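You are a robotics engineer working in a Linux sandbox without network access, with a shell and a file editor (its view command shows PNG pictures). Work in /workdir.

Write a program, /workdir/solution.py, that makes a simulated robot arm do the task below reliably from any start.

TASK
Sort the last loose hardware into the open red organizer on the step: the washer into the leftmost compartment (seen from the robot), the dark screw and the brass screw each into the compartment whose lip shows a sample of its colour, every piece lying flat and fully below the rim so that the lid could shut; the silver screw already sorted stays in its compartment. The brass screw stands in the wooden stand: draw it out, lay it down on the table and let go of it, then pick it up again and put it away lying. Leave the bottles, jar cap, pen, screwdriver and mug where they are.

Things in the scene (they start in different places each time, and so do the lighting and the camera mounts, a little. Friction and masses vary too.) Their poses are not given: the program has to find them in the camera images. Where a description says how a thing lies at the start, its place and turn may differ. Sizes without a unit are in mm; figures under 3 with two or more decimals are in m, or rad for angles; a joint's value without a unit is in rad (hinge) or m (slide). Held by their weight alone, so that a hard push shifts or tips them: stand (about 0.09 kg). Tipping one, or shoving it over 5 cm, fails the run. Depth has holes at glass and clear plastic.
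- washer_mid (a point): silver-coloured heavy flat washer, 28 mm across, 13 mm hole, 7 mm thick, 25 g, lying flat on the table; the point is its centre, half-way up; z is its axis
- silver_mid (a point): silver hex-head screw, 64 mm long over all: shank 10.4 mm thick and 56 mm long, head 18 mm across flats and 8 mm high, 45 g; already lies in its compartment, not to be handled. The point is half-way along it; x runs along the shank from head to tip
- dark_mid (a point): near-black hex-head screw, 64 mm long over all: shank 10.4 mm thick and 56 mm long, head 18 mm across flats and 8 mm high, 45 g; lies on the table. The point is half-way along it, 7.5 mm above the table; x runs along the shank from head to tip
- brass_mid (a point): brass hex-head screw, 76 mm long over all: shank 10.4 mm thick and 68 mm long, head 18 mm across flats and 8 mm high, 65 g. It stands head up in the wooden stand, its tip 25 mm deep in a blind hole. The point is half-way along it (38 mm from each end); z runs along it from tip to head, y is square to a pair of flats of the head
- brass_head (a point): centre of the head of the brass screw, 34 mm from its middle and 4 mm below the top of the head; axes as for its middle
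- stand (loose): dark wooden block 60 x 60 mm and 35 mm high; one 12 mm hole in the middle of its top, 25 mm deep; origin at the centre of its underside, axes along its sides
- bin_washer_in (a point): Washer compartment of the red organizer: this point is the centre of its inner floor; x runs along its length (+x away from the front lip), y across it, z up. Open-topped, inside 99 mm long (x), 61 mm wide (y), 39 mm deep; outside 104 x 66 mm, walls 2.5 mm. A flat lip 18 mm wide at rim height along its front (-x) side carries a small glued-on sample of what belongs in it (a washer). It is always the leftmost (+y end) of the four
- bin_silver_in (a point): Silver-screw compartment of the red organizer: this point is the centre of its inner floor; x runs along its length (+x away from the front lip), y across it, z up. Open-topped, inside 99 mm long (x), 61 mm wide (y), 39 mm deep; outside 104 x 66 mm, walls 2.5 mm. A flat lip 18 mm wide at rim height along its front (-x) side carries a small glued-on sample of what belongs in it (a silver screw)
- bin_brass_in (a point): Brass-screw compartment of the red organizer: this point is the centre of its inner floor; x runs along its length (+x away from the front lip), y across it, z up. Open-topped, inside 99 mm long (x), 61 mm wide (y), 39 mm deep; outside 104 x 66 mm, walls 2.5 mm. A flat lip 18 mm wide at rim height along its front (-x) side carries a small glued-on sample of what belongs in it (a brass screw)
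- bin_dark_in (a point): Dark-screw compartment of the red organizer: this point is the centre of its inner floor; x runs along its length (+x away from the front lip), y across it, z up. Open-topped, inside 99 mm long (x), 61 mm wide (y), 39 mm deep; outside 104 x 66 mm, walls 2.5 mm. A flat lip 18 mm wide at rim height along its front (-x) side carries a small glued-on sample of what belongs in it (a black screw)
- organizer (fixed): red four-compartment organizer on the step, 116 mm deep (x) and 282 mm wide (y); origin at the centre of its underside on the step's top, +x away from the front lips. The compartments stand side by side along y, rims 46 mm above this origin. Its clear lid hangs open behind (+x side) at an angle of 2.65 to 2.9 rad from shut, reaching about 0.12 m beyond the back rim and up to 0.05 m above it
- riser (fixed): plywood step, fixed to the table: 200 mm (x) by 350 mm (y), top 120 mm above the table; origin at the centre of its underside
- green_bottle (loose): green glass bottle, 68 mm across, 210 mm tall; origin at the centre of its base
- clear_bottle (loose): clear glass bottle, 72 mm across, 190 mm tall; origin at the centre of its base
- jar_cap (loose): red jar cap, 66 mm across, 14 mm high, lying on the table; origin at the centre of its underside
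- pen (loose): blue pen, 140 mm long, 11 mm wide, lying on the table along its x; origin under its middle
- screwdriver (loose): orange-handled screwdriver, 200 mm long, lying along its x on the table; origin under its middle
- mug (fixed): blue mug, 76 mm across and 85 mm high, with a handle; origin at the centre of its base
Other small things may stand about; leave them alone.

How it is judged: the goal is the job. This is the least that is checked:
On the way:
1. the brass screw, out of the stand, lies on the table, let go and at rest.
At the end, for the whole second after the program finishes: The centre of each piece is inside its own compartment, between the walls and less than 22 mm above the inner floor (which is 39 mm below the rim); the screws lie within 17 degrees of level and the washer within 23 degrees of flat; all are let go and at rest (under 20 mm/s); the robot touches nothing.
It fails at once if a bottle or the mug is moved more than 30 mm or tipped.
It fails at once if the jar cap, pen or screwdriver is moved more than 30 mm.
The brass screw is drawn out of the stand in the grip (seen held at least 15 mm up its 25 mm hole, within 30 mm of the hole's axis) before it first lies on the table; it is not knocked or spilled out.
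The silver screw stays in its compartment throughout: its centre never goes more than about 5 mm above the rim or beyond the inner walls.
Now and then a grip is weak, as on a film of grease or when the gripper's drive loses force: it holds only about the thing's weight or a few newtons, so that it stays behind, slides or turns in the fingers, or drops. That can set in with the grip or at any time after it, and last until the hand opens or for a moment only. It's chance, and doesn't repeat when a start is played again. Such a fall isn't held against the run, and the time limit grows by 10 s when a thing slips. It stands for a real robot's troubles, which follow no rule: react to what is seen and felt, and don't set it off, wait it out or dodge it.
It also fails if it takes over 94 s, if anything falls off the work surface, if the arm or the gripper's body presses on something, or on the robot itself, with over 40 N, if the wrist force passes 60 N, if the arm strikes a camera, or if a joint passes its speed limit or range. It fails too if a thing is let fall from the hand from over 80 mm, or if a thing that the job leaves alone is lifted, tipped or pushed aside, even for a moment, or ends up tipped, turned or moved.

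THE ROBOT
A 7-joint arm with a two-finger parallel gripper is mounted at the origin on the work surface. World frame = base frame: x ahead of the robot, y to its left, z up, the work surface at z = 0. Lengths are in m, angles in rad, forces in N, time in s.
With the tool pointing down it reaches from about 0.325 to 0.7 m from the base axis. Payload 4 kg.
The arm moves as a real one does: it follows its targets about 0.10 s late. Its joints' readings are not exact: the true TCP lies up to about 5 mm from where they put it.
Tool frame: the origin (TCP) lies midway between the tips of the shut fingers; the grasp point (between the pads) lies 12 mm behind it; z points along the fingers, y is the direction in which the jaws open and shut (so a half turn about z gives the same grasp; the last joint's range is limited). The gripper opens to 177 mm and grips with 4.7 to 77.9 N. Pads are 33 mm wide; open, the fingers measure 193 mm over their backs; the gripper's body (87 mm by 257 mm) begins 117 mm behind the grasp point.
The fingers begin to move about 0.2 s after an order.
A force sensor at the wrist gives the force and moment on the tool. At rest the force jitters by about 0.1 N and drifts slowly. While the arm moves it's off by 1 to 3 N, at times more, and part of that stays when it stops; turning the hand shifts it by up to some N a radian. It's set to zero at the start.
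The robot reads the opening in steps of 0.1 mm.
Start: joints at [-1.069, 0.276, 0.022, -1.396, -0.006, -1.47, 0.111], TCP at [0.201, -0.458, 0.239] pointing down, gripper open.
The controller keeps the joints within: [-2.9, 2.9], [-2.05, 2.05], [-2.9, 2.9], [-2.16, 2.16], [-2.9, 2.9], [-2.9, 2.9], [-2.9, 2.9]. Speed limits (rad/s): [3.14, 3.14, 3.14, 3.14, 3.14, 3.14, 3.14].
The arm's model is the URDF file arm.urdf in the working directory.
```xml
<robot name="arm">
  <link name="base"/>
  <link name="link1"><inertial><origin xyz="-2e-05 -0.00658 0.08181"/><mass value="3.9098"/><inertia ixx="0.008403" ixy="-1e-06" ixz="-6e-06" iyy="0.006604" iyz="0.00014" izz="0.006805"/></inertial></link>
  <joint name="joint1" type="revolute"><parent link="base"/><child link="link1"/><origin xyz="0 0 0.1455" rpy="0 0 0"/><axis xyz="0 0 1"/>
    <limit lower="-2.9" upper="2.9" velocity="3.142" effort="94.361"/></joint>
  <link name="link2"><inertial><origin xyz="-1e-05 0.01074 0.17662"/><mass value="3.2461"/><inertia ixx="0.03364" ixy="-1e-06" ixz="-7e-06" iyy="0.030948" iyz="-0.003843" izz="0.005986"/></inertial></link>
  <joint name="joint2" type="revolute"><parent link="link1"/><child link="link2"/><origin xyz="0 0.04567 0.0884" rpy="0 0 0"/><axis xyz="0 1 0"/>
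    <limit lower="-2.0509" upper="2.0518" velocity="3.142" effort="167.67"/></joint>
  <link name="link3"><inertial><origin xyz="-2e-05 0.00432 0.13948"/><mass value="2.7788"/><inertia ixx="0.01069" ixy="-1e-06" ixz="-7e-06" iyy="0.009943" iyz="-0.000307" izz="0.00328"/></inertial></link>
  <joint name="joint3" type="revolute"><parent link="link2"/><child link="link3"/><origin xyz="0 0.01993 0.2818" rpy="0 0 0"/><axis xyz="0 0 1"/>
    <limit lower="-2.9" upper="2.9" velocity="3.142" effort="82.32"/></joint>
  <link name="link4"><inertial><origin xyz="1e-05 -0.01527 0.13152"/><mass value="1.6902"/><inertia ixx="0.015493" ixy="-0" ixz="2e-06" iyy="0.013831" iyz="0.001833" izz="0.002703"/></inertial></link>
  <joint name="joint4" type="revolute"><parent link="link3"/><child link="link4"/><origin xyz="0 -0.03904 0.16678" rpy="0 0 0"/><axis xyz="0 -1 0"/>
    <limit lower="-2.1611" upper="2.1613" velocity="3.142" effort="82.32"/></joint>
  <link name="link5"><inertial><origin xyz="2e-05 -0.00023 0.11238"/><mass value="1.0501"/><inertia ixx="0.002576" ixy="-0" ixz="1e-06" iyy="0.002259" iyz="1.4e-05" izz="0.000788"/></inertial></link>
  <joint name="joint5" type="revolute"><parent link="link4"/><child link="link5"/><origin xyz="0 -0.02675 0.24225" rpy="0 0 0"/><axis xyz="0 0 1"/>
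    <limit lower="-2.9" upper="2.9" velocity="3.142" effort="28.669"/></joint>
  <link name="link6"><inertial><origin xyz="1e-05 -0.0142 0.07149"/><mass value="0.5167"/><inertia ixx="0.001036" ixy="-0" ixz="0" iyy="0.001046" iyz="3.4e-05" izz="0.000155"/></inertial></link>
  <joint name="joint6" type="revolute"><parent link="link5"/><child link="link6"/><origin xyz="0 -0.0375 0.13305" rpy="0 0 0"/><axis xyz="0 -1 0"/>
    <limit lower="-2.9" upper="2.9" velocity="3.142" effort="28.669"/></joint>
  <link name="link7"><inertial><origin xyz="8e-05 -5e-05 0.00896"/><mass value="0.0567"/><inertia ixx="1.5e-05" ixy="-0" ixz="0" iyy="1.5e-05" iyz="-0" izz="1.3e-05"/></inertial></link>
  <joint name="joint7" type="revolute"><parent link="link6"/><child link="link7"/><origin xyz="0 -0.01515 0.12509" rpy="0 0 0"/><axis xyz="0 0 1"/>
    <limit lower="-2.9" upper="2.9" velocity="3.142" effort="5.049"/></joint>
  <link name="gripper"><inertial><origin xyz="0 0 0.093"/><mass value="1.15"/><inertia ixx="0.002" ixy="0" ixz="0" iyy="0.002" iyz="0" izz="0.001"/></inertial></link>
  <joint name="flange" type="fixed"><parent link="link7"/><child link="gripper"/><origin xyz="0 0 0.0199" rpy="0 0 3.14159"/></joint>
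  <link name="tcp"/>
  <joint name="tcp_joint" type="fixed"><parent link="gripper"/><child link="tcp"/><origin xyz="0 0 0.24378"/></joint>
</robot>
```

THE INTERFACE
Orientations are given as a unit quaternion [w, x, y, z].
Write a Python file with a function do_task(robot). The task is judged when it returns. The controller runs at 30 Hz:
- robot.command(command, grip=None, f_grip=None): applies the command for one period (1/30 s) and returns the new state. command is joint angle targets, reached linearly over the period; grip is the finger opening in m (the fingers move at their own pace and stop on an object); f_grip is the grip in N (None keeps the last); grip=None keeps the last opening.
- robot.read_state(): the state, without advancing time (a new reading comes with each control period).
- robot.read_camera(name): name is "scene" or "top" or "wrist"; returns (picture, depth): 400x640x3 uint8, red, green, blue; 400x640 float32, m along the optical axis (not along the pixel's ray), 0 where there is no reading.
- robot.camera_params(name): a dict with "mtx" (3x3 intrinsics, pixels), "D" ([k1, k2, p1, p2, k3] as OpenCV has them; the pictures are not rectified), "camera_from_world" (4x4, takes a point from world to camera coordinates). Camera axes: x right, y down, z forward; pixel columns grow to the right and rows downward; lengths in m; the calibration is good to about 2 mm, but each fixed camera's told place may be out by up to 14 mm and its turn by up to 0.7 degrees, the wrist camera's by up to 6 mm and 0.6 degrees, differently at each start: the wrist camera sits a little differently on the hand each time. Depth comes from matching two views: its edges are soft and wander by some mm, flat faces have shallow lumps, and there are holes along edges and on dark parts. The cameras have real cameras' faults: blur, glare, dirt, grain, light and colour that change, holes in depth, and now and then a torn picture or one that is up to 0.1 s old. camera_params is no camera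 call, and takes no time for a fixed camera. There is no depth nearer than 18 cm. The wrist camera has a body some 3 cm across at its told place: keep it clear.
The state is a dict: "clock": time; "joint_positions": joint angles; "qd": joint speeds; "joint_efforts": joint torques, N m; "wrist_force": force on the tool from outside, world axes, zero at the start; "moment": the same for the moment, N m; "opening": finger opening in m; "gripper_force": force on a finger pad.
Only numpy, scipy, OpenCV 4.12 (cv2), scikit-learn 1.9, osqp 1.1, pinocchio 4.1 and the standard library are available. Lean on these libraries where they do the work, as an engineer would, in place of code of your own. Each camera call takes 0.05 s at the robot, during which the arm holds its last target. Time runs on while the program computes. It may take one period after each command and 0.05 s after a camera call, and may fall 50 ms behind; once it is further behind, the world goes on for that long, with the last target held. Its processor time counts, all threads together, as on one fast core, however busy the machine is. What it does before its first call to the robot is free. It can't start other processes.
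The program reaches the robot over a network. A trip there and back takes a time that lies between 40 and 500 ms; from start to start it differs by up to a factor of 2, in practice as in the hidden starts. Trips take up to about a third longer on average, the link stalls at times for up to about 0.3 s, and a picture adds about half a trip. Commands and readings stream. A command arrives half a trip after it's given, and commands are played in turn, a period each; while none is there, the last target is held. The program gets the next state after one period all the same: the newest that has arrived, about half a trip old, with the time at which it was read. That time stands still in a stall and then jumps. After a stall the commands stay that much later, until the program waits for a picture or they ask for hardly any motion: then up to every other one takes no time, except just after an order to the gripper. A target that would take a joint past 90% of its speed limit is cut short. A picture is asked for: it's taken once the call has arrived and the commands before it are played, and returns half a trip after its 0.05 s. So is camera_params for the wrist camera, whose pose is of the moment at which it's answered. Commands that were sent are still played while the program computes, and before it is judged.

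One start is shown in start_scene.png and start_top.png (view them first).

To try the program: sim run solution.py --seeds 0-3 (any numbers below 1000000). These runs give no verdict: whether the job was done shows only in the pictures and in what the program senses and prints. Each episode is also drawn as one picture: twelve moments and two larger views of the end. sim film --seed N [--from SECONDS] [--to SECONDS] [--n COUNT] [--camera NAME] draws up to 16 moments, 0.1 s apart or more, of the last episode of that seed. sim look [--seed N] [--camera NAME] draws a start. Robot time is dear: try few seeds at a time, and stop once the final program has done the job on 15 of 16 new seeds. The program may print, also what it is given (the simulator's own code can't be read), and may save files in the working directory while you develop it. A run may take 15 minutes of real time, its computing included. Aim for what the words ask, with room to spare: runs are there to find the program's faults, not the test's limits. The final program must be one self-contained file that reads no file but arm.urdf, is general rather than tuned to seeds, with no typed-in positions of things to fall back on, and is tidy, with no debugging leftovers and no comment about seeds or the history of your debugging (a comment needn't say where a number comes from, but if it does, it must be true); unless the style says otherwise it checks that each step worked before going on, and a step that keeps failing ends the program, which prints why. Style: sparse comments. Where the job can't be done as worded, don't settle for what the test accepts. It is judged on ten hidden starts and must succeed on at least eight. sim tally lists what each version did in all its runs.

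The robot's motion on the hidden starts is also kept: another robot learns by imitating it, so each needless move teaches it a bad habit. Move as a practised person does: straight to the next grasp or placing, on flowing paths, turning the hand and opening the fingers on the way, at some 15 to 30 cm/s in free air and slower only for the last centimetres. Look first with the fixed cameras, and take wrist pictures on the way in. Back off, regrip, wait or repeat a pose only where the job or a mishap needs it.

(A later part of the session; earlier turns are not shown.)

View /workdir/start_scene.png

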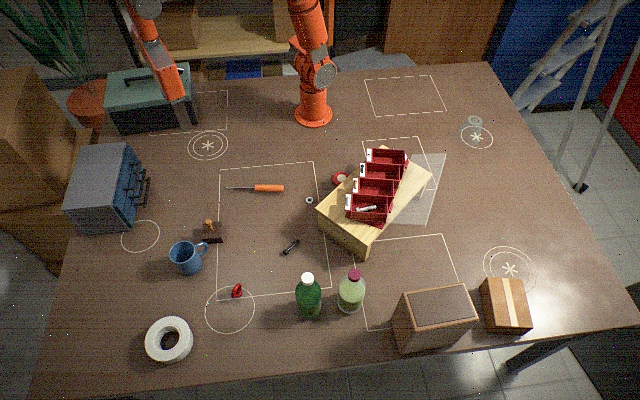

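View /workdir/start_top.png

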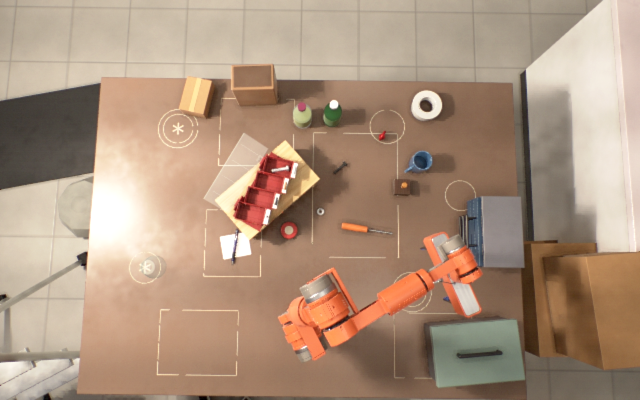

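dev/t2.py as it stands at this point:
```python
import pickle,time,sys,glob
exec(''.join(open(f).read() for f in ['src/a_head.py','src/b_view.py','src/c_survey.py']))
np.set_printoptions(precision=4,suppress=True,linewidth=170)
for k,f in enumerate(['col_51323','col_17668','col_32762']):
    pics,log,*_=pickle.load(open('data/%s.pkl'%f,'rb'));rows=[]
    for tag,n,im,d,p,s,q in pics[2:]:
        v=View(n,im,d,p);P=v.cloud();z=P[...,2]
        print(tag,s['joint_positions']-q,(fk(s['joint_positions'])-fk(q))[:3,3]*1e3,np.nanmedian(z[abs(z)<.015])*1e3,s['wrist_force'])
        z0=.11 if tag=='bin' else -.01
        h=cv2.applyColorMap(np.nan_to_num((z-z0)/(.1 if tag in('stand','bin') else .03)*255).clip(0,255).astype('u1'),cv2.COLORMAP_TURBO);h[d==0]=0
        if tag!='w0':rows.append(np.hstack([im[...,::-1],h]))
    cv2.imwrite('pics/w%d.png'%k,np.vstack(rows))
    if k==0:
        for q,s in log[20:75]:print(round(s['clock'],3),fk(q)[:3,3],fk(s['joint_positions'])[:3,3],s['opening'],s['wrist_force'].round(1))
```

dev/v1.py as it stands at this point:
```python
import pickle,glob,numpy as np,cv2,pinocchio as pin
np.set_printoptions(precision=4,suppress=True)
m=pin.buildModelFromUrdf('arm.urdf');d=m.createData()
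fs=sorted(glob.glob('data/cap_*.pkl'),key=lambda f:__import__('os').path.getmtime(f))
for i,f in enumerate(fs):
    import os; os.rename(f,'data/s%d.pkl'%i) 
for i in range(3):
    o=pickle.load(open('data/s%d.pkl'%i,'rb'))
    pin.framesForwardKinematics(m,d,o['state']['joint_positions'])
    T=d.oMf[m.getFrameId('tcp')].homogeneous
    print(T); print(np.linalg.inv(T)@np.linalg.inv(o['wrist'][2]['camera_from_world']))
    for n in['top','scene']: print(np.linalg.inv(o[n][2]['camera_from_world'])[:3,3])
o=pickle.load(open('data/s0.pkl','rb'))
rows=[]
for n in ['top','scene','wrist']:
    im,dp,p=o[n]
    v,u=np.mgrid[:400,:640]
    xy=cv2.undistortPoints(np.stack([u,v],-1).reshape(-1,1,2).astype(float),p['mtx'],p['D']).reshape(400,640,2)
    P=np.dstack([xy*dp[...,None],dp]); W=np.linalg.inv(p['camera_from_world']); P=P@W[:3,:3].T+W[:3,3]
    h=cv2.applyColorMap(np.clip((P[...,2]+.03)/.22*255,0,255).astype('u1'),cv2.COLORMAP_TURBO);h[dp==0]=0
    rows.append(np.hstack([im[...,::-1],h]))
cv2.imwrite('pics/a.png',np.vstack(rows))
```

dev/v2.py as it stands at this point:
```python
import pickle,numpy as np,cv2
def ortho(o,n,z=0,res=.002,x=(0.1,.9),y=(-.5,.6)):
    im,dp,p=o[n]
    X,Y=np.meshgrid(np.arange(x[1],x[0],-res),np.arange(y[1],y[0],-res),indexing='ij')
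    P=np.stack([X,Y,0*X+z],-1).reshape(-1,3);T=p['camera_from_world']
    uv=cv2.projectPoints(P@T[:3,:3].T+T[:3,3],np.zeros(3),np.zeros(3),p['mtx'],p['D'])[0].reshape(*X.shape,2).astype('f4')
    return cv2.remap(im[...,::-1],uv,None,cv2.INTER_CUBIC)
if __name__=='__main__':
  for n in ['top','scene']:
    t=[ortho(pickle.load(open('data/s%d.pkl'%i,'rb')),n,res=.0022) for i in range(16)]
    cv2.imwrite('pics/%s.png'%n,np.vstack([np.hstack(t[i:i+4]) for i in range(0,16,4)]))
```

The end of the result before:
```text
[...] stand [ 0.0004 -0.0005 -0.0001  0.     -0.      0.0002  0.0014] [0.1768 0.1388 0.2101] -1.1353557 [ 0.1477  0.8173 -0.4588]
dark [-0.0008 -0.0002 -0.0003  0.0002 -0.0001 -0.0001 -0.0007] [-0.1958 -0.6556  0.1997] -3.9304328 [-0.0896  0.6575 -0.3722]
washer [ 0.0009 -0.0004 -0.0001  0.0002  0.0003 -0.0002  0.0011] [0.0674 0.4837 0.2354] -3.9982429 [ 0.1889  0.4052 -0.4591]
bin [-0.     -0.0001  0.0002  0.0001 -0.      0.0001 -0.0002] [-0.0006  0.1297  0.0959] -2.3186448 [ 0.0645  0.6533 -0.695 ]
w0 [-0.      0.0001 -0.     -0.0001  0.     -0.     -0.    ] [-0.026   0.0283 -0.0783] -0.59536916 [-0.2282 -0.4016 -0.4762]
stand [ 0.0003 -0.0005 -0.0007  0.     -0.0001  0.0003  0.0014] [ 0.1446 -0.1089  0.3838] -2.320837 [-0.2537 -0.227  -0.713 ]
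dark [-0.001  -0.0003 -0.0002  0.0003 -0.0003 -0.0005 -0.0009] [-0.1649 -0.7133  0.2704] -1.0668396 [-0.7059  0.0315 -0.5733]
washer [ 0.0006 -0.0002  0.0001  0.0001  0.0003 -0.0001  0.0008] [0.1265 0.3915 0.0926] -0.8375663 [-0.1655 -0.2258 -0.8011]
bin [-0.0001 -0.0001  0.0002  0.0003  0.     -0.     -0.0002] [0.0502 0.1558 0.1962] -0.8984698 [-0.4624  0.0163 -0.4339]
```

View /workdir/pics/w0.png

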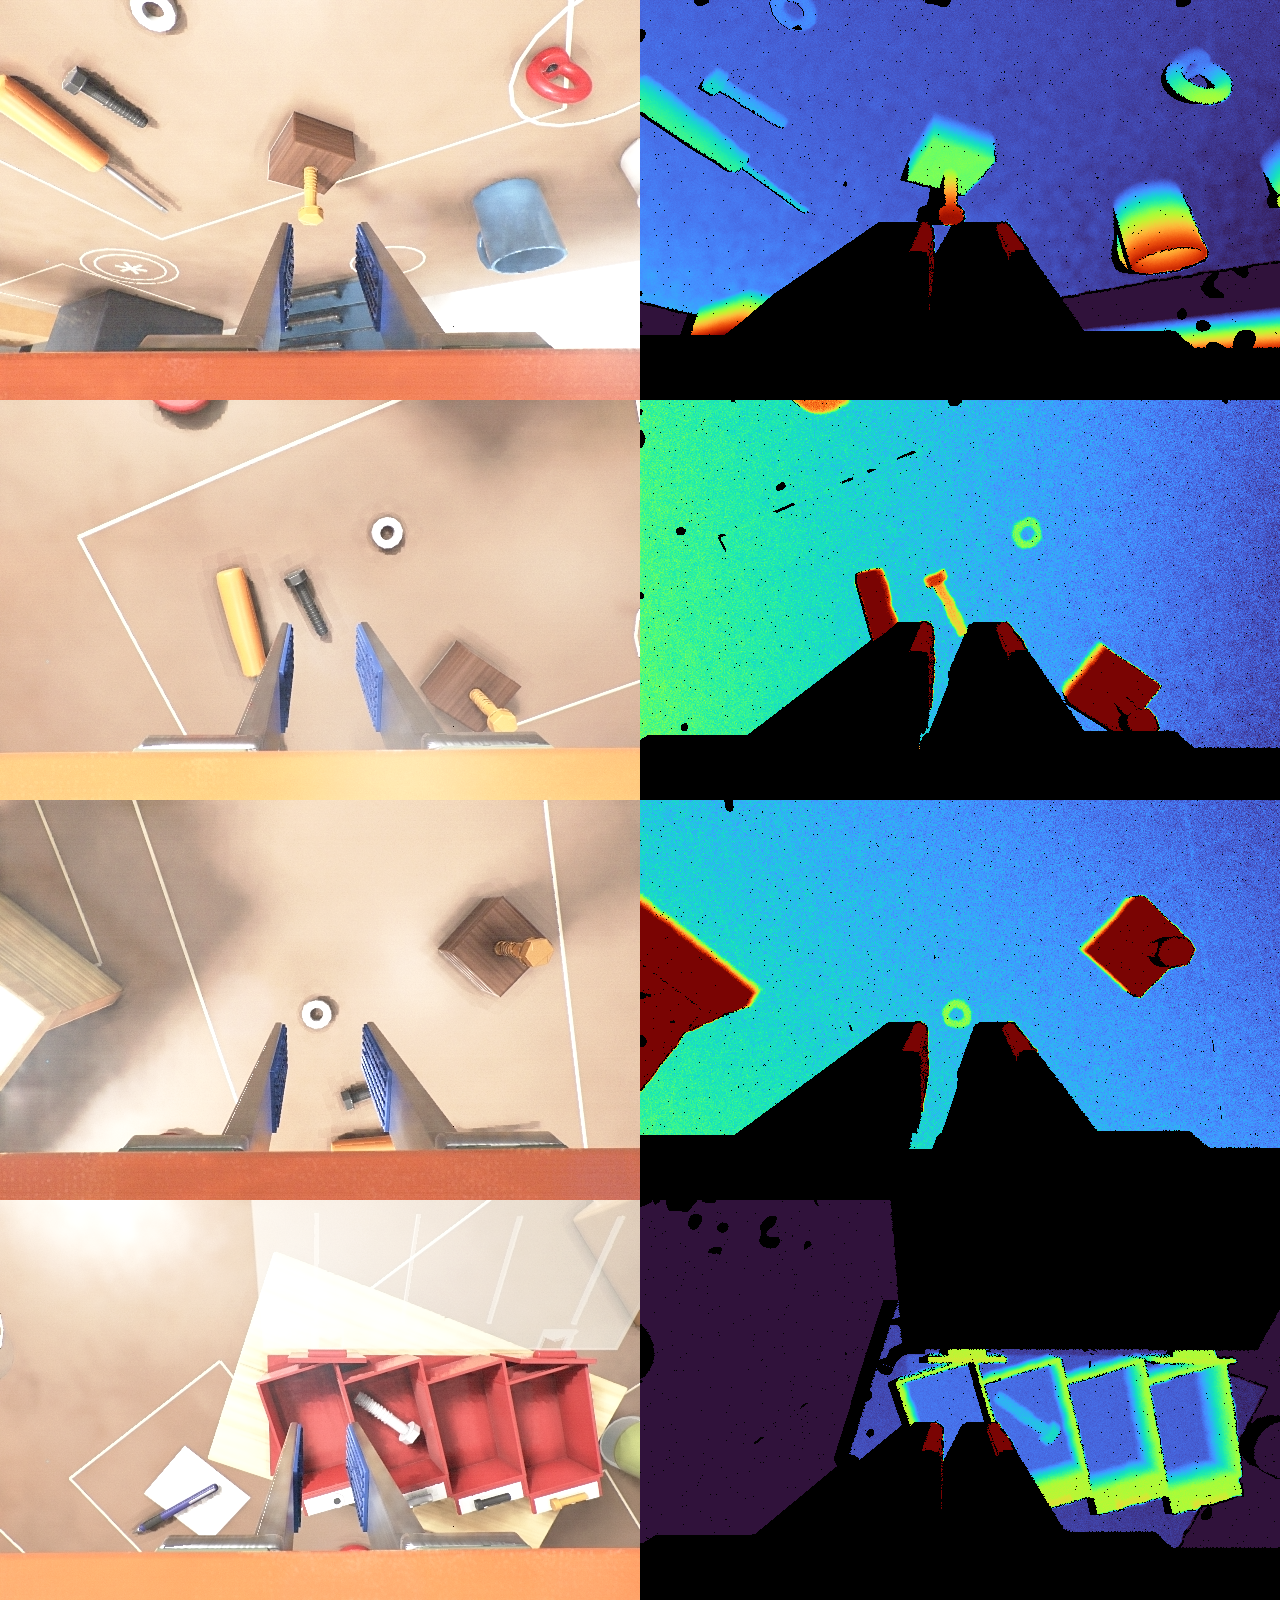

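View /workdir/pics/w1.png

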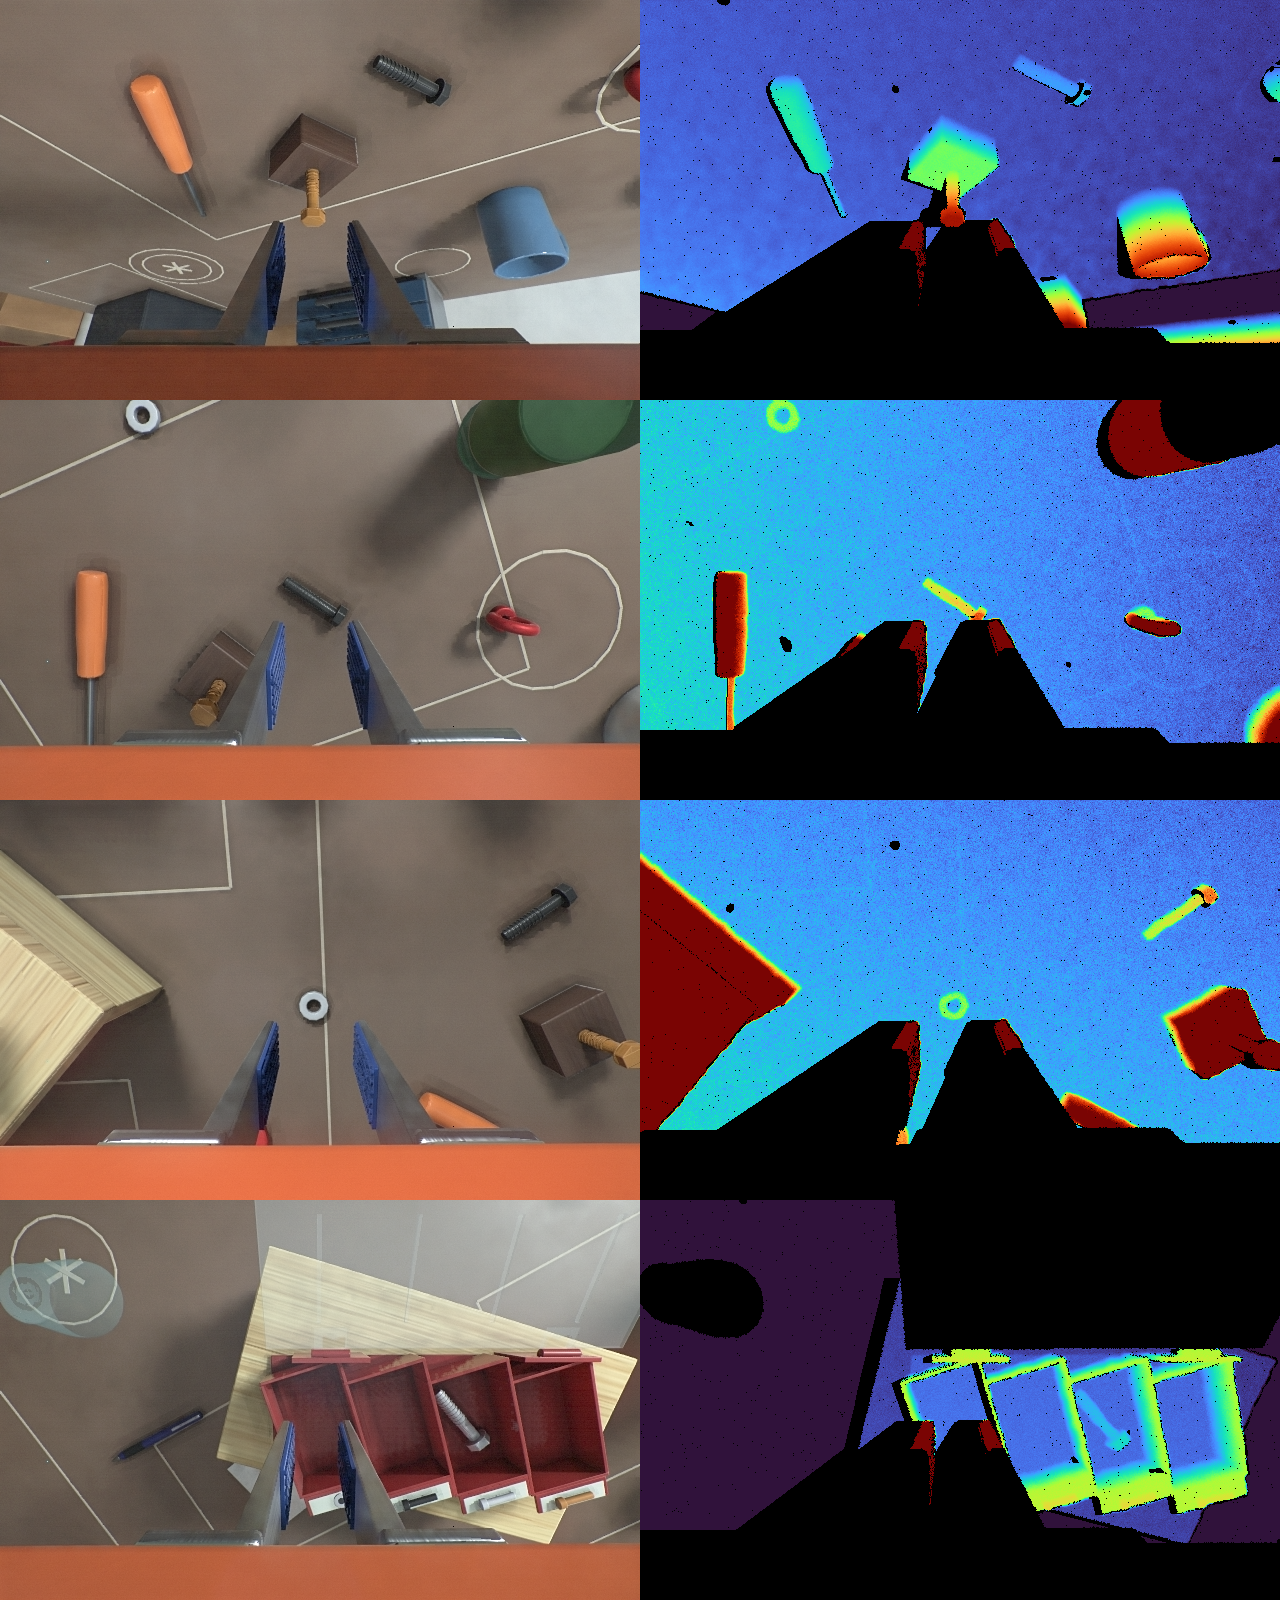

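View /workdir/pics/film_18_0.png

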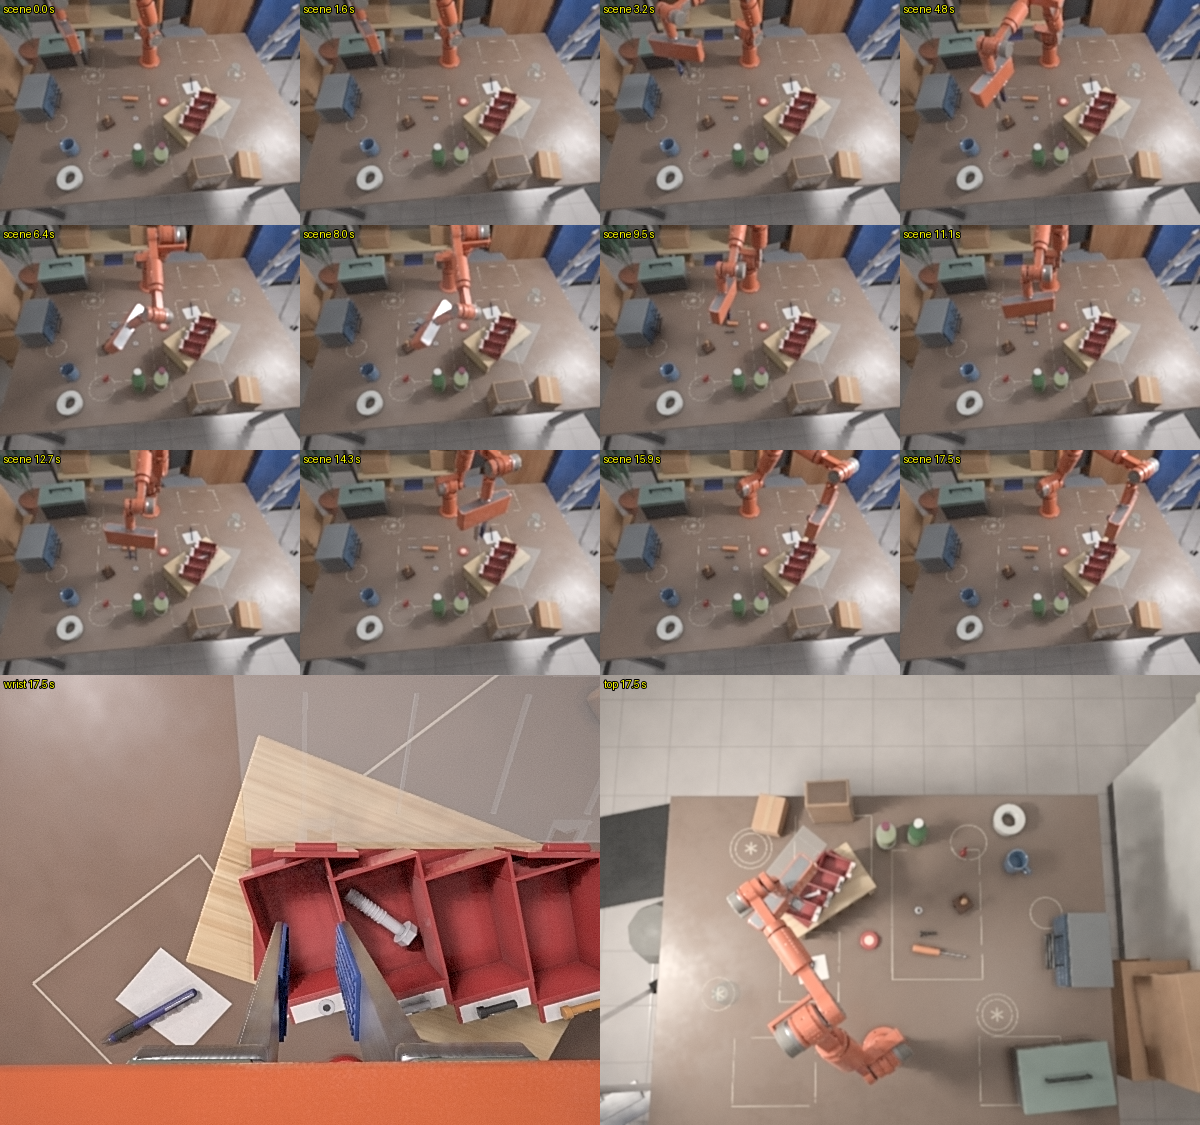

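```bash
cd /workdir; cat > dev/t3.py <<'E'
import pickle,time,sys,glob
exec(''.join(open(f).read() for f in ['src/a_head.py','src/b_view.py','src/c_survey.py']))
rows=[]
for k,f in enumerate(['col_51323','col_17668','col_32762']):
    pics,log,c,yaw,*_=pickle.load(open('data/%s.pkl'%f,'rb'))
    tag,n,im,d,p,s,q=pics[-1];v=View(n,im,d,p)
    g=Grid(c,(.1,.17),.0005,yaw)
    a=v.sample(g.at(RIM_Z))[::-1,::-1,::-1]
    P=v.cloud();P=P[np.isfinite(P[...,2])];P=P[P[:,2]<.2];g2=Grid(c,(.1,.17),.001,yaw);i=g2.index(P[:,:2]);ok=np.all((i>=0)&(i<g2.shape),1)
    H=np.zeros(g2.shape,'f4');np.maximum.at(H,tuple(i[ok].T),P[ok,2])
    h=cv2.applyColorMap(((H-.115)/.06*255).clip(0,255).astype('u1'),cv2.COLORMAP_TURBO)[::-1,::-1]
    Z,Y=np.mgrid[-.14:.0605:.0005,-.1:.1:.0005];Z=Z[:401];Y=Y[:401]
    b=v.sample(apply(fk(s['joint_positions']),np.dstack([0*Z+.0165,Y,Z])))[...,::-1]
    rows.append(np.hstack([a,cv2.resize(h,a.shape[1::-1],interpolation=cv2.INTER_NEAREST),b]))
cv2.imwrite('pics/a.png',np.vstack(rows))
t=[]
for i in range(16):
    o=pickle.load(open('data/s%d.pkl'%i,'rb'));S=Survey(View('scene',*o['scene']),View('top',*o['top']));c,yaw=S.organizer()
    t.append(S.views[0].sample(Grid(c,(.1,.17),.0008,yaw).at(RIM_Z))[::-1,::-1,::-1])
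cv2.imwrite('pics/b.png',np.vstack([np.hstack(t[i:i+4]) for i in range(0,len(t),4)]))
E
python dev/t3.py
```

View /workdir/pics/a.png

View /workdir/pics/b.png

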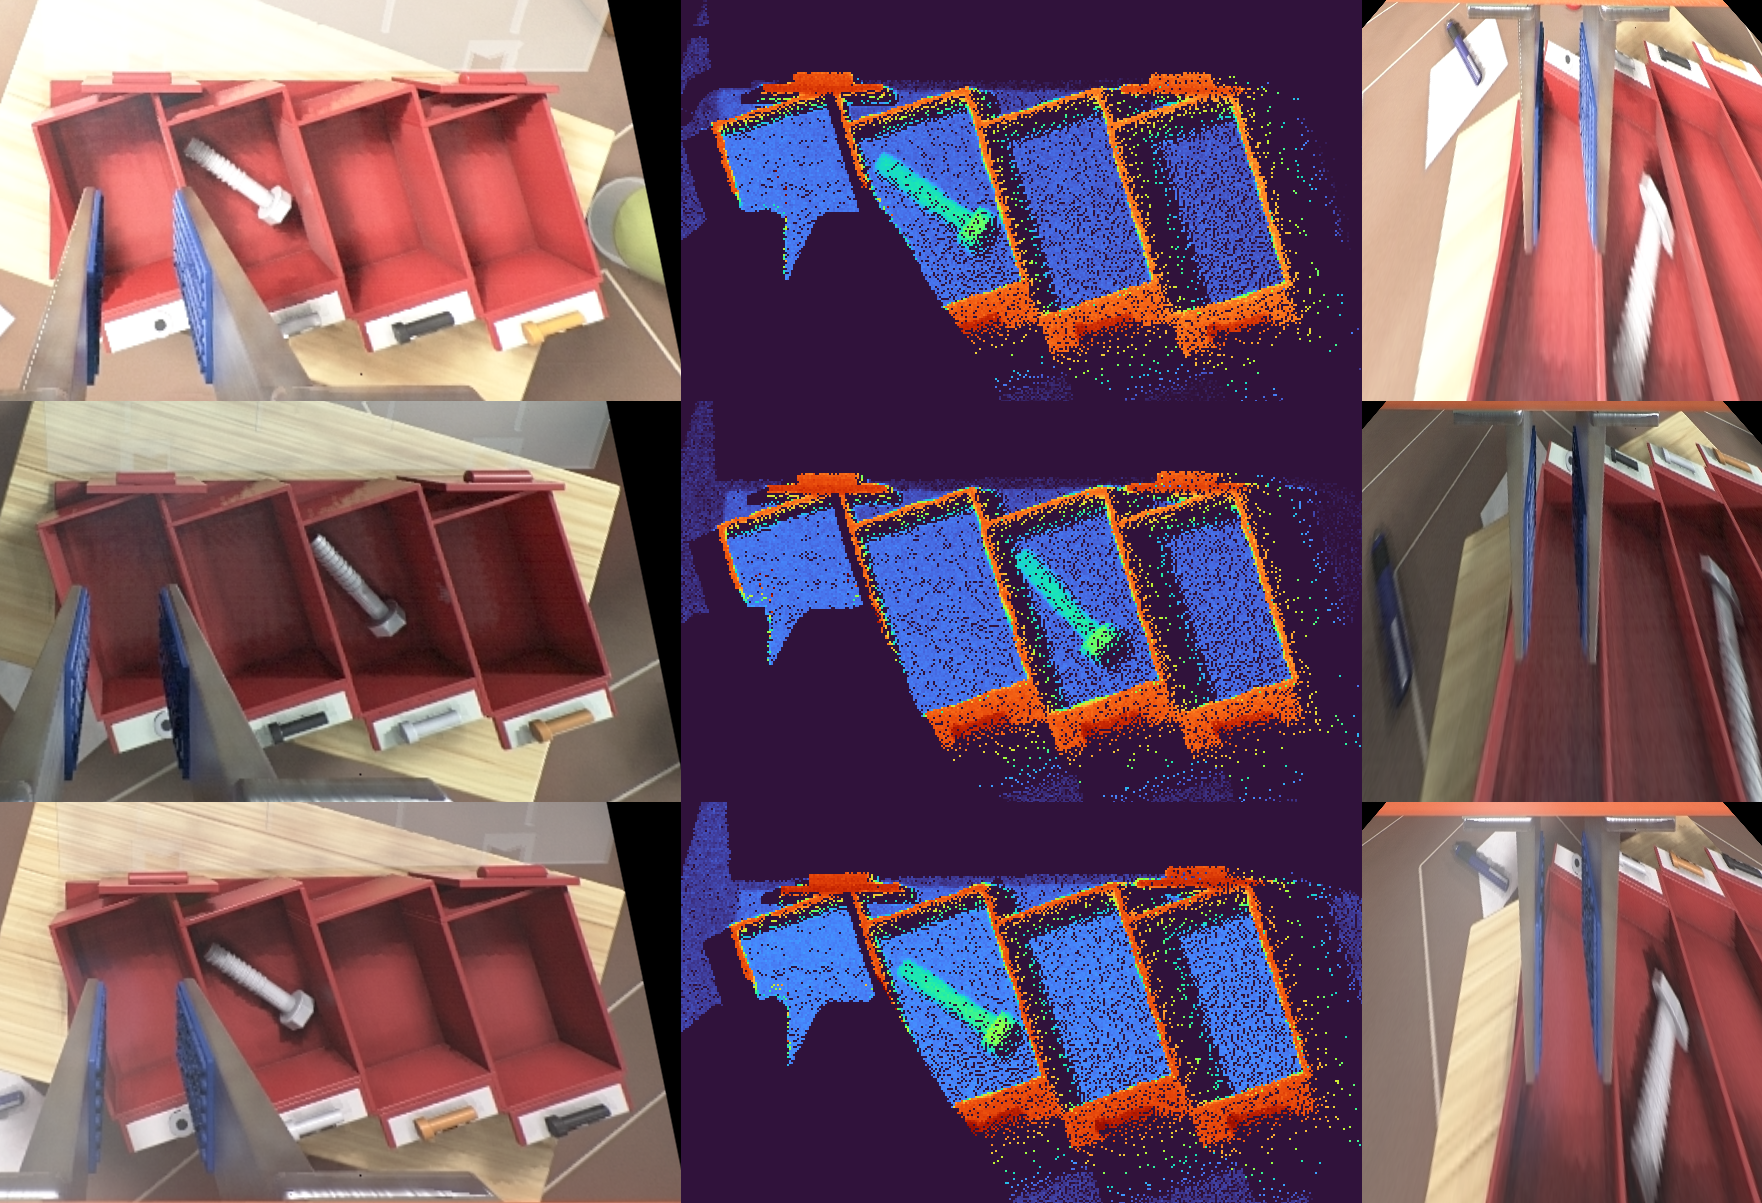

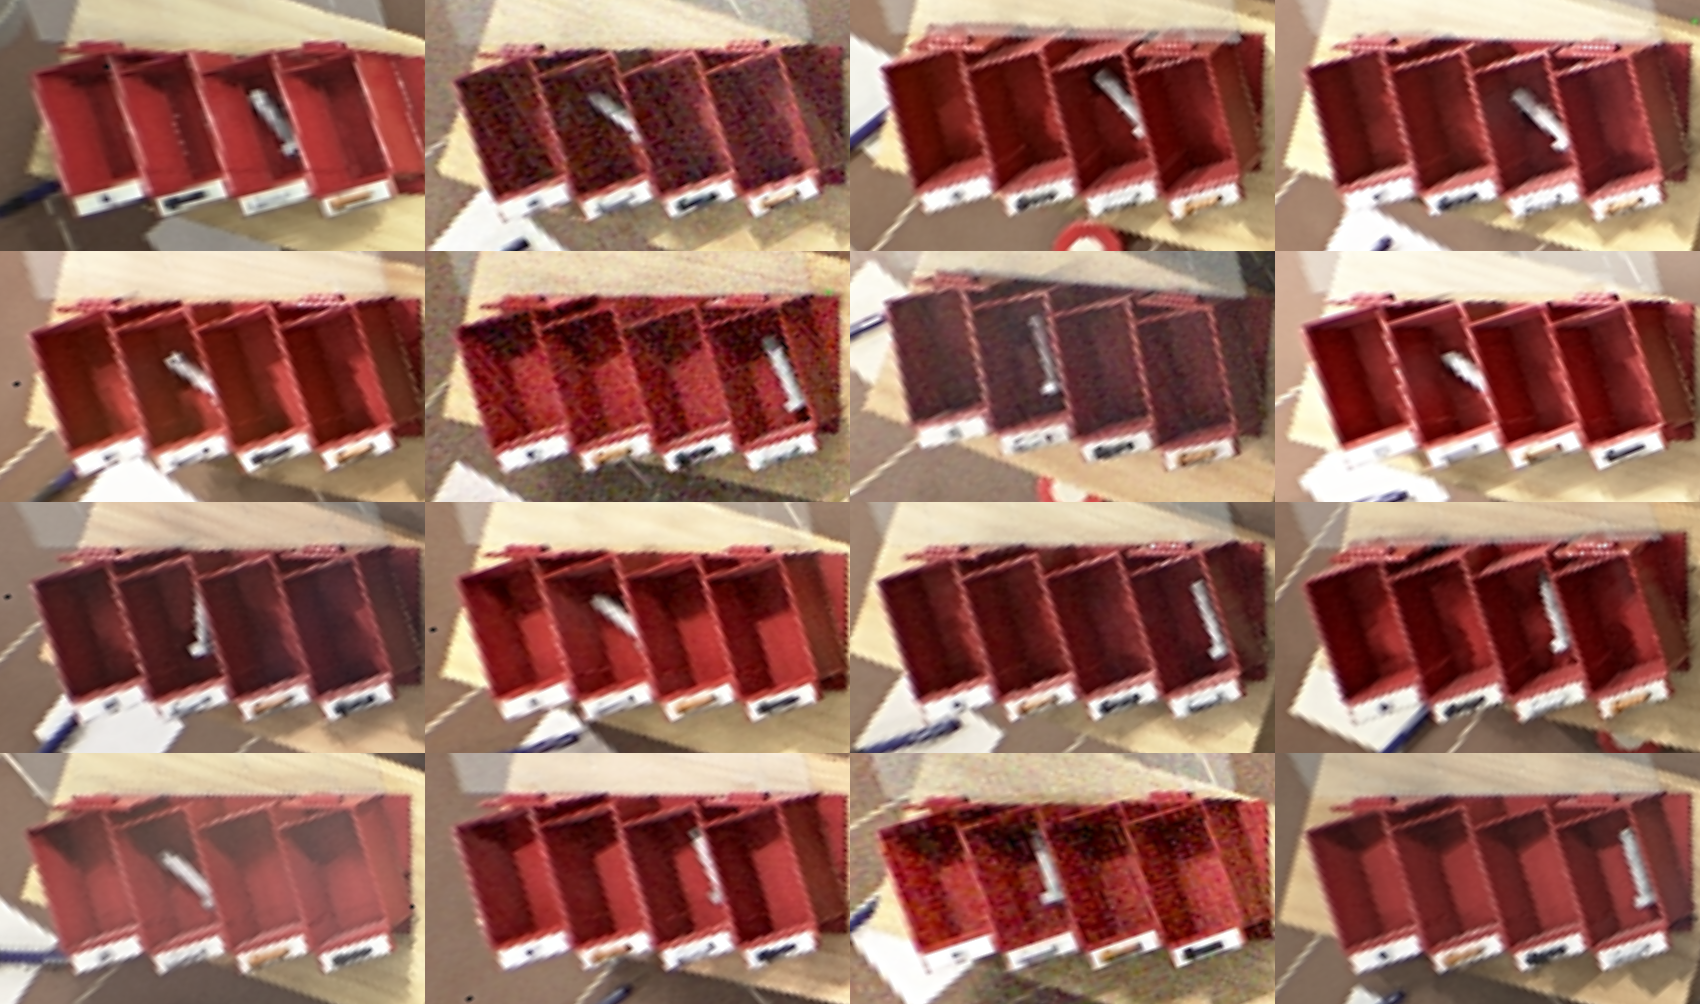

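```bash
cd /workdir; cat > src/d_wrist.py <<'E'

# ---------------------------------------------------------------- wrist camera

def calibrate(view, opening):
    """The wrist camera's pose on the hand, from where the edges of the blue pads appear.

    The view's pose is the told one in the tool frame. Returns None for a poor picture.
    """
    told = view.pose.copy()
    blue = blur(view.picture[..., 2].astype("f4") - view.picture[..., 0], 0.8)
    t, reach = np.linspace(0, 1, 25)[:, None], np.arange(-16, 16.1, 0.25)
    edges = []
    for y in (-opening / 2, opening / 2):
        inside = np.array([0, y, -0.02])
        edges.append(([-0.011, y, 0] + t * [0.022, 0, 0], inside))
        edges.append(([-PAD_HALF, y, -0.006] + t * [0, 0, -0.035], inside))

    def mount(x):
        view.pose = pin.SE3(pin.exp3(np.array([0, 0, x[3]])), x[:3]).homogeneous @ told
        return view.pose

    targets = []
    for points, inside in edges:
        uv = view.project(points)
        normal = rot2(np.pi / 2) @ (uv[-1] - uv[0])
        normal *= np.sign(normal @ (view.project(inside) - uv[0])) / np.linalg.norm(normal)
        strip = cv2.remap(blue, (uv[:, None] + reach[:, None] * normal).astype("f4"), None, cv2.INTER_LINEAR)
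        slope = ndimage.gaussian_filter1d(np.median(strip, 0), 4, order=1)
        if slope.max() < 0.3:
            return None
        targets.append((normal, uv.mean(0) @ normal + reach[slope.argmax()]))

    def residual(x):
        mount(x)
        return [view.project(p).mean(0) @ n - at for (p, _), (n, at) in zip(edges, targets)] + [x[3] * 60]

    fit = least_squares(residual, np.zeros(4), x_scale=0.001)
    return mount(fit.x) if abs(fit.x[:3]).max() < 0.012 and fit.cost < 4 else None
E
cat > dev/t4.py <<'E'
import pickle,time,sys,glob
exec(''.join(open(f).read() for f in ['src/a_head.py','src/b_view.py','src/c_survey.py','src/d_wrist.py']))
np.set_printoptions(precision=2,suppress=True,linewidth=170)
A=[]
for i in range(16):
    o=pickle.load(open('data/s%d.pkl'%i,'rb'));im,d,p=o['wrist'];T=fk(o['state']['joint_positions'])
    told=np.linalg.inv(p['camera_from_world']@T);v=View('wrist',im,d,p,told);t0=time.time();X=calibrate(v,o['state']['opening']);t0=time.time()-t0
    D=X@np.linalg.inv(told);P=v.cloud()
    f=blur(im.astype('f4'),1.5);b=cv2.erode(((f[...,2]-f[...,0])/(f.sum(2)+10)>.03).astype('u1'),np.ones((7,7)))>0
    out=[np.median(P[b&(d>0)&(d<.27)&(P[...,1]*sg>0)],0)*1e3 for sg in(-1,1)]
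    v.pose=T@X;P=v.cloud();k=(abs(P[...,2])<.015)&(np.linalg.norm(P[...,:2]-T[:2,3],axis=2)<.1)
    print(i,D[:3,3]*1e3,round(np.degrees(D[1,0]),2),*out,round(np.median(P[k,2])*1e3,1),round(t0,3));A.append(D[:3,3]*1e3)
print(np.mean(A,0),np.std(A,0))
E
python dev/t4.py
```

```text
0 [0.32 3.8  2.87] 0.2 [ -2.99 -88.61 -30.07] [ -0.57  89.23 -32.43] -6.0 0.013
1 [ 1.25 -1.34  3.48] 0.36 [  0.83 -88.19 -34.68] [ -0.96  89.74 -32.45] -6.1 0.008
2 [ 2.08 -1.59  0.85] -0.36 [  0.42 -88.9  -36.53] [ -0.42  89.03 -34.76] -5.8 0.008
3 [-3.25 -0.36 -2.29] 0.29 [  1.22 -88.7  -35.42] [ -0.69  89.32 -35.3 ] -5.2 0.007
4 [-2.09  0.07  4.46] 0.21 [ -0.2  -88.39 -33.83] [ -1.1   89.72 -30.69] -6.0 0.007
5 [-1.01 -2.18 -0.26] 2.32 [  6.56 -88.79 -37.93] [  0.7   88.8  -33.81] -4.9 0.009
6 [-1.29 -1.82  6.05] 0.27 [  0.06 -88.85 -31.85] [ -0.08  89.43 -30.1 ] -6.1 0.008
7 [-0.29  1.27  3.28] -0.33 [  1.66 -89.03 -32.72] [ -0.13  88.83 -33.01] -5.5 0.008
8 [-1.45  0.87  3.26] 0.12 [  0.59 -89.18 -31.31] [ -0.37  89.11 -30.73] -6.1 0.007
9 [-2.3  -2.93  3.47] 0.05 [  0.98 -88.49 -34.29] [ -0.3   89.05 -32.01] -4.1 0.007
10 [ 1.08  3.93 -1.25] 0.19 [  3.38 -88.62 -36.54] [ -0.63  89.71 -35.15] -6.0 0.007
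11 [ 2.47 -3.04 -0.19] -0.25 [  0.3  -89.5  -33.51] [ -1.    88.94 -34.68] -6.6 0.008
12 [-0.49  0.5   5.93] 1.53 [  8.14 -88.17 -31.76] [  0.15  89.27 -29.73] -4.1 0.008
13 [-2.46 -3.8   4.69] -0.26 [  0.43 -89.24 -31.78] [ -0.61  89.12 -30.6 ] -6.1 0.008
14 [ 0.39 -1.26  2.46] 0.08 [  0.52 -88.32 -35.09] [ -0.42  89.23 -33.35] -4.1 0.008
15 [-2.35  5.59  6.05] 0.09 [  0.68 -88.14 -31.14] [ -1.15  89.26 -30.38] -4.2 0.008
[-0.59 -0.14  2.68] [1.67 2.62 2.54]
```

```bash
cd /workdir; python - <<'E'
s=open('src/d_wrist.py').read()
s=s.replace("""0.8)
    t, reach""","""0.8)
    blue = np.maximum(blue, np.median(blue[::8, ::8]))
    t, reach""")
open('src/d_wrist.py','w').write(s)
E
python dev/t4.py | cut -c1-40
cat > dev/touch.py <<'E'

def do_task(robot):
    np.set_printoptions(precision=2,suppress=True,linewidth=170)
    s=robot.read_state();q=s['joint_positions'].copy()
    def shot(n):
        im,d=robot.read_camera(n);return im,d,robot.camera_params(n)
    S=Survey(View('scene',*shot('scene')),View('top',*shot('top')));im,d,p=shot('wrist')
    X=calibrate(View('wrist',im,d,p,np.linalg.inv(p['camera_from_world']@fk(q))),s['opening'])
    T=fk(q);cur=np.r_[T[:3,3],np.arctan2(T[1,0],T[0,0]),0]
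    def go(b,v=.25):
        nonlocal cur,q
        n=int(max(np.linalg.norm((b-cur)*[1,1,1,.2,.3])/v*1.5,.6)*30);u=np.arange(1,n+1)/n;u=u**3*(10-15*u+6*u*u)
        for k in u:q=ik(cur+k*(b-cur),q);robot.command(q,grip=.03)
        cur=b
        for _ in range(8):s=robot.command(q)
        return s
    w=S.candidates(WASHER)[0][0]
    xy=w+[.05,.0]
    for tilt in(0,-.75):
        s=go(np.r_[xy,.11,1.2 if tilt else 0,0]);im,d=robot.read_camera('wrist');T=fk(robot.read_state()['joint_positions'])
        P=View('wrist',im,d,p,T@X).cloud();k=(abs(P[...,2])<.015)&(np.linalg.norm(P[...,:2]-xy,axis=2)<.04);z=np.median(P[k,2])
        off=PAD_HALF*abs(np.sin(tilt))
        s=go(np.r_[xy,z+off+.005,cur[3],tilt]);f0=s['wrist_force'];print('table',z*1e3)
        for i in range(70):
            cur=raised(cur,-.00015);q=ik(cur,q);s=robot.command(q);f=s['wrist_force']-f0
            if f[2]>.7:print(round((cur[2]-z-off)*1e3,2),round((fk(s['joint_positions'])[2,3]-z-off)*1e3,2),f)
            if f[2]>10:break
        for i in range(6):s=robot.command(q)
        print('end',round((cur[2]-z-off)*1e3,2),round((fk(s['joint_positions'])[2,3]-z-off)*1e3,2),s['wrist_force']-f0)
E
cat src/[a-d]_*.py dev/touch.py > dev/run_touch.py; sim run dev/run_touch.py --seeds 4-5
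```

```text
0 [0.32 3.88 3.07] 0.24 [ -2.93 -88.53 -
1 [ 1.25 -1.34  3.48] 0.36 [  0.83 -88.1
2 [ 2.08 -1.59  0.85] -0.36 [  0.42 -88.
3 [-3.25 -0.36 -2.29] 0.29 [  1.22 -88.7
4 [-2.09  0.07  4.46] 0.21 [ -0.2  -88.3
5 [-6.6  -1.76 -0.39] -0.24 [ -2.9  -88.
6 [-1.4  -1.81  6.05] 0.22 [ -0.12 -88.8
7 [-0.29  1.27  3.28] -0.33 [  1.66 -89.
8 [-1.45  0.87  3.26] 0.12 [  0.59 -89.1
9 [-2.3  -2.93  3.47] 0.05 [  0.98 -88.4
10 [ 1.08  3.93 -1.25] 0.19 [  3.38 -88.
11 [ 2.02 -3.02 -0.18] -0.46 [ -0.45 -89
12 [-3.63  0.7   5.85] 0.05 [  2.7  -88.
13 [-2.46 -3.8   4.69] -0.26 [  0.43 -89
14 [ 0.39 -1.26  2.46] 0.08 [  0.52 -88.
15 [-2.35  5.59  6.05] 0.09 [  0.68 -88.
[-1.17 -0.1   2.68] [2.27 2.61 2.54]
seed 4: ran (13.07 s, 0.42 s of it while the program computed)
  peaks (forces smoothed over 0.04 s; joint_speed as a share of its limit): {'wrist_N': 13.79, 'joint_speed': 0.46}
  printed:
    table -5.9187455
    2.15 3.14 [-0.43  0.21  1.61]
    2.0 3.13 [-0.21  0.22  2.28]
    1.85 3.11 [-0.21  0.28  3.21]
    1.7 3.1 [-0.28  0.33  3.96]
    1.55 3.08 [-0.78  0.56  5.21]
    1.4 3.06 [-1.04  0.78  6.75]
    1.25 3.05 [-1.24  0.92  7.93]
    1.1 3.04 [-1.55  0.74  9.  ]
    0.95 3.04 [-1.79  0.93  9.92]
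    0.8 3.04 [-2.04  0.88 10.62]
    end 0.8 3.01 [-2.78  1.15 14.04]
    table -5.214996
    1.1 2.36 [-0.04  0.11  1.06]
    0.95 2.33 [-0.43 -0.15  1.82]
    0.8 2.29 [-0.85 -0.02  2.59]
    0.65 2.26 [-1.02 -0.24  3.24]
    0.5 2.2 [-1.51 -0.68  4.55]
    0.35 2.17 [-1.82 -0.8   5.57]
    0.2 2.15 [-1.94 -0.91  5.96]
    0.05 2.12 [-2.32 -1.37  6.99]
    -0.1 2.11 [-2.28 -1.62  7.28]
    -0.25 2.1 [-2.28 -1.78  7.67]
    -0.4 2.08 [-2.48 -2.24  8.25]
    -0.55 2.06 [-2.58 -2.6   8.75]
    -0.7 2.05 [-2.57 -2.57  9.17]
    -0.85 2.04 [-2.31 -2.81  9.71]
    -1.0 2.03 [-2.16 -2.78  9.96]
    -1.15 2.02 [-2.07 -2.93 10.24]
    end -1.15 1.98 [-1.81 -3.62 11.93]
seed 5: ran (13.67 s, 0.45 s of it while the program computed)
  peaks (forces smoothed over 0.04 s; joint_speed as a share of its limit): {'wrist_N': 15.01, 'joint_speed': 0.46}
  printed:
    table -5.18759
    1.85 2.66 [-0.31 -0.26  1.66]
    1.7 2.64 [-0.23 -0.26  2.41]
    1.55 2.62 [-0.24 -0.26  3.59]
    1.4 2.61 [-0.22 -0.2   4.48]
    1.25 2.6 [-0.56 -0.34  5.64]
    1.1 2.58 [-1.1  -0.02  6.86]
    0.95 2.57 [-1.26 -0.01  8.12]
    0.8 2.56 [-1.39 -0.01  9.09]
    0.65 2.55 [-1.66  0.    9.88]
    0.5 2.54 [-2.1  -0.02 11.39]
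    end 0.5 2.51 [-2.93  0.15 15.11]
    table -4.669687
    0.95 2.12 [-0.7  -0.75  1.53]
    0.8 2.08 [-0.95 -0.65  2.23]
    0.65 2.05 [-1.41 -0.32  3.08]
    0.5 2.03 [-1.3  -0.36  3.79]
    0.35 2.0 [-1.84 -0.29  4.66]
    0.2 1.97 [-2.15 -0.5   5.69]
    0.05 1.95 [-2.06 -0.54  5.86]
    -0.1 1.95 [-1.88 -0.52  6.1 ]
    -0.25 1.95 [-1.88 -0.52  6.1 ]
    -0.4 1.95 [-1.46 -0.43  6.43]
    -0.55 1.95 [-1.34 -0.66  6.77]
    -0.7 1.95 [-1.2  -0.75  6.83]
    -0.85 1.94 [-1.02 -0.58  7.09]
    -1.0 1.94 [-1.06 -0.58  7.4 ]
    -1.15 1.92 [-1.19 -0.47  8.07]
    -1.3 1.89 [-1.58 -0.66  9.18]
    -1.45 1.87 [-1.93 -1.08  9.99]
    -1.6 1.84 [-2.11 -1.22 10.85]
    end -1.6 1.77 [-3.4  -1.89 13.76]
seed 4 drawn, picture: /workdir/pics/film_21_4.png
seed 5 drawn, picture: /workdir/pics/film_21_5.png
2 run
```

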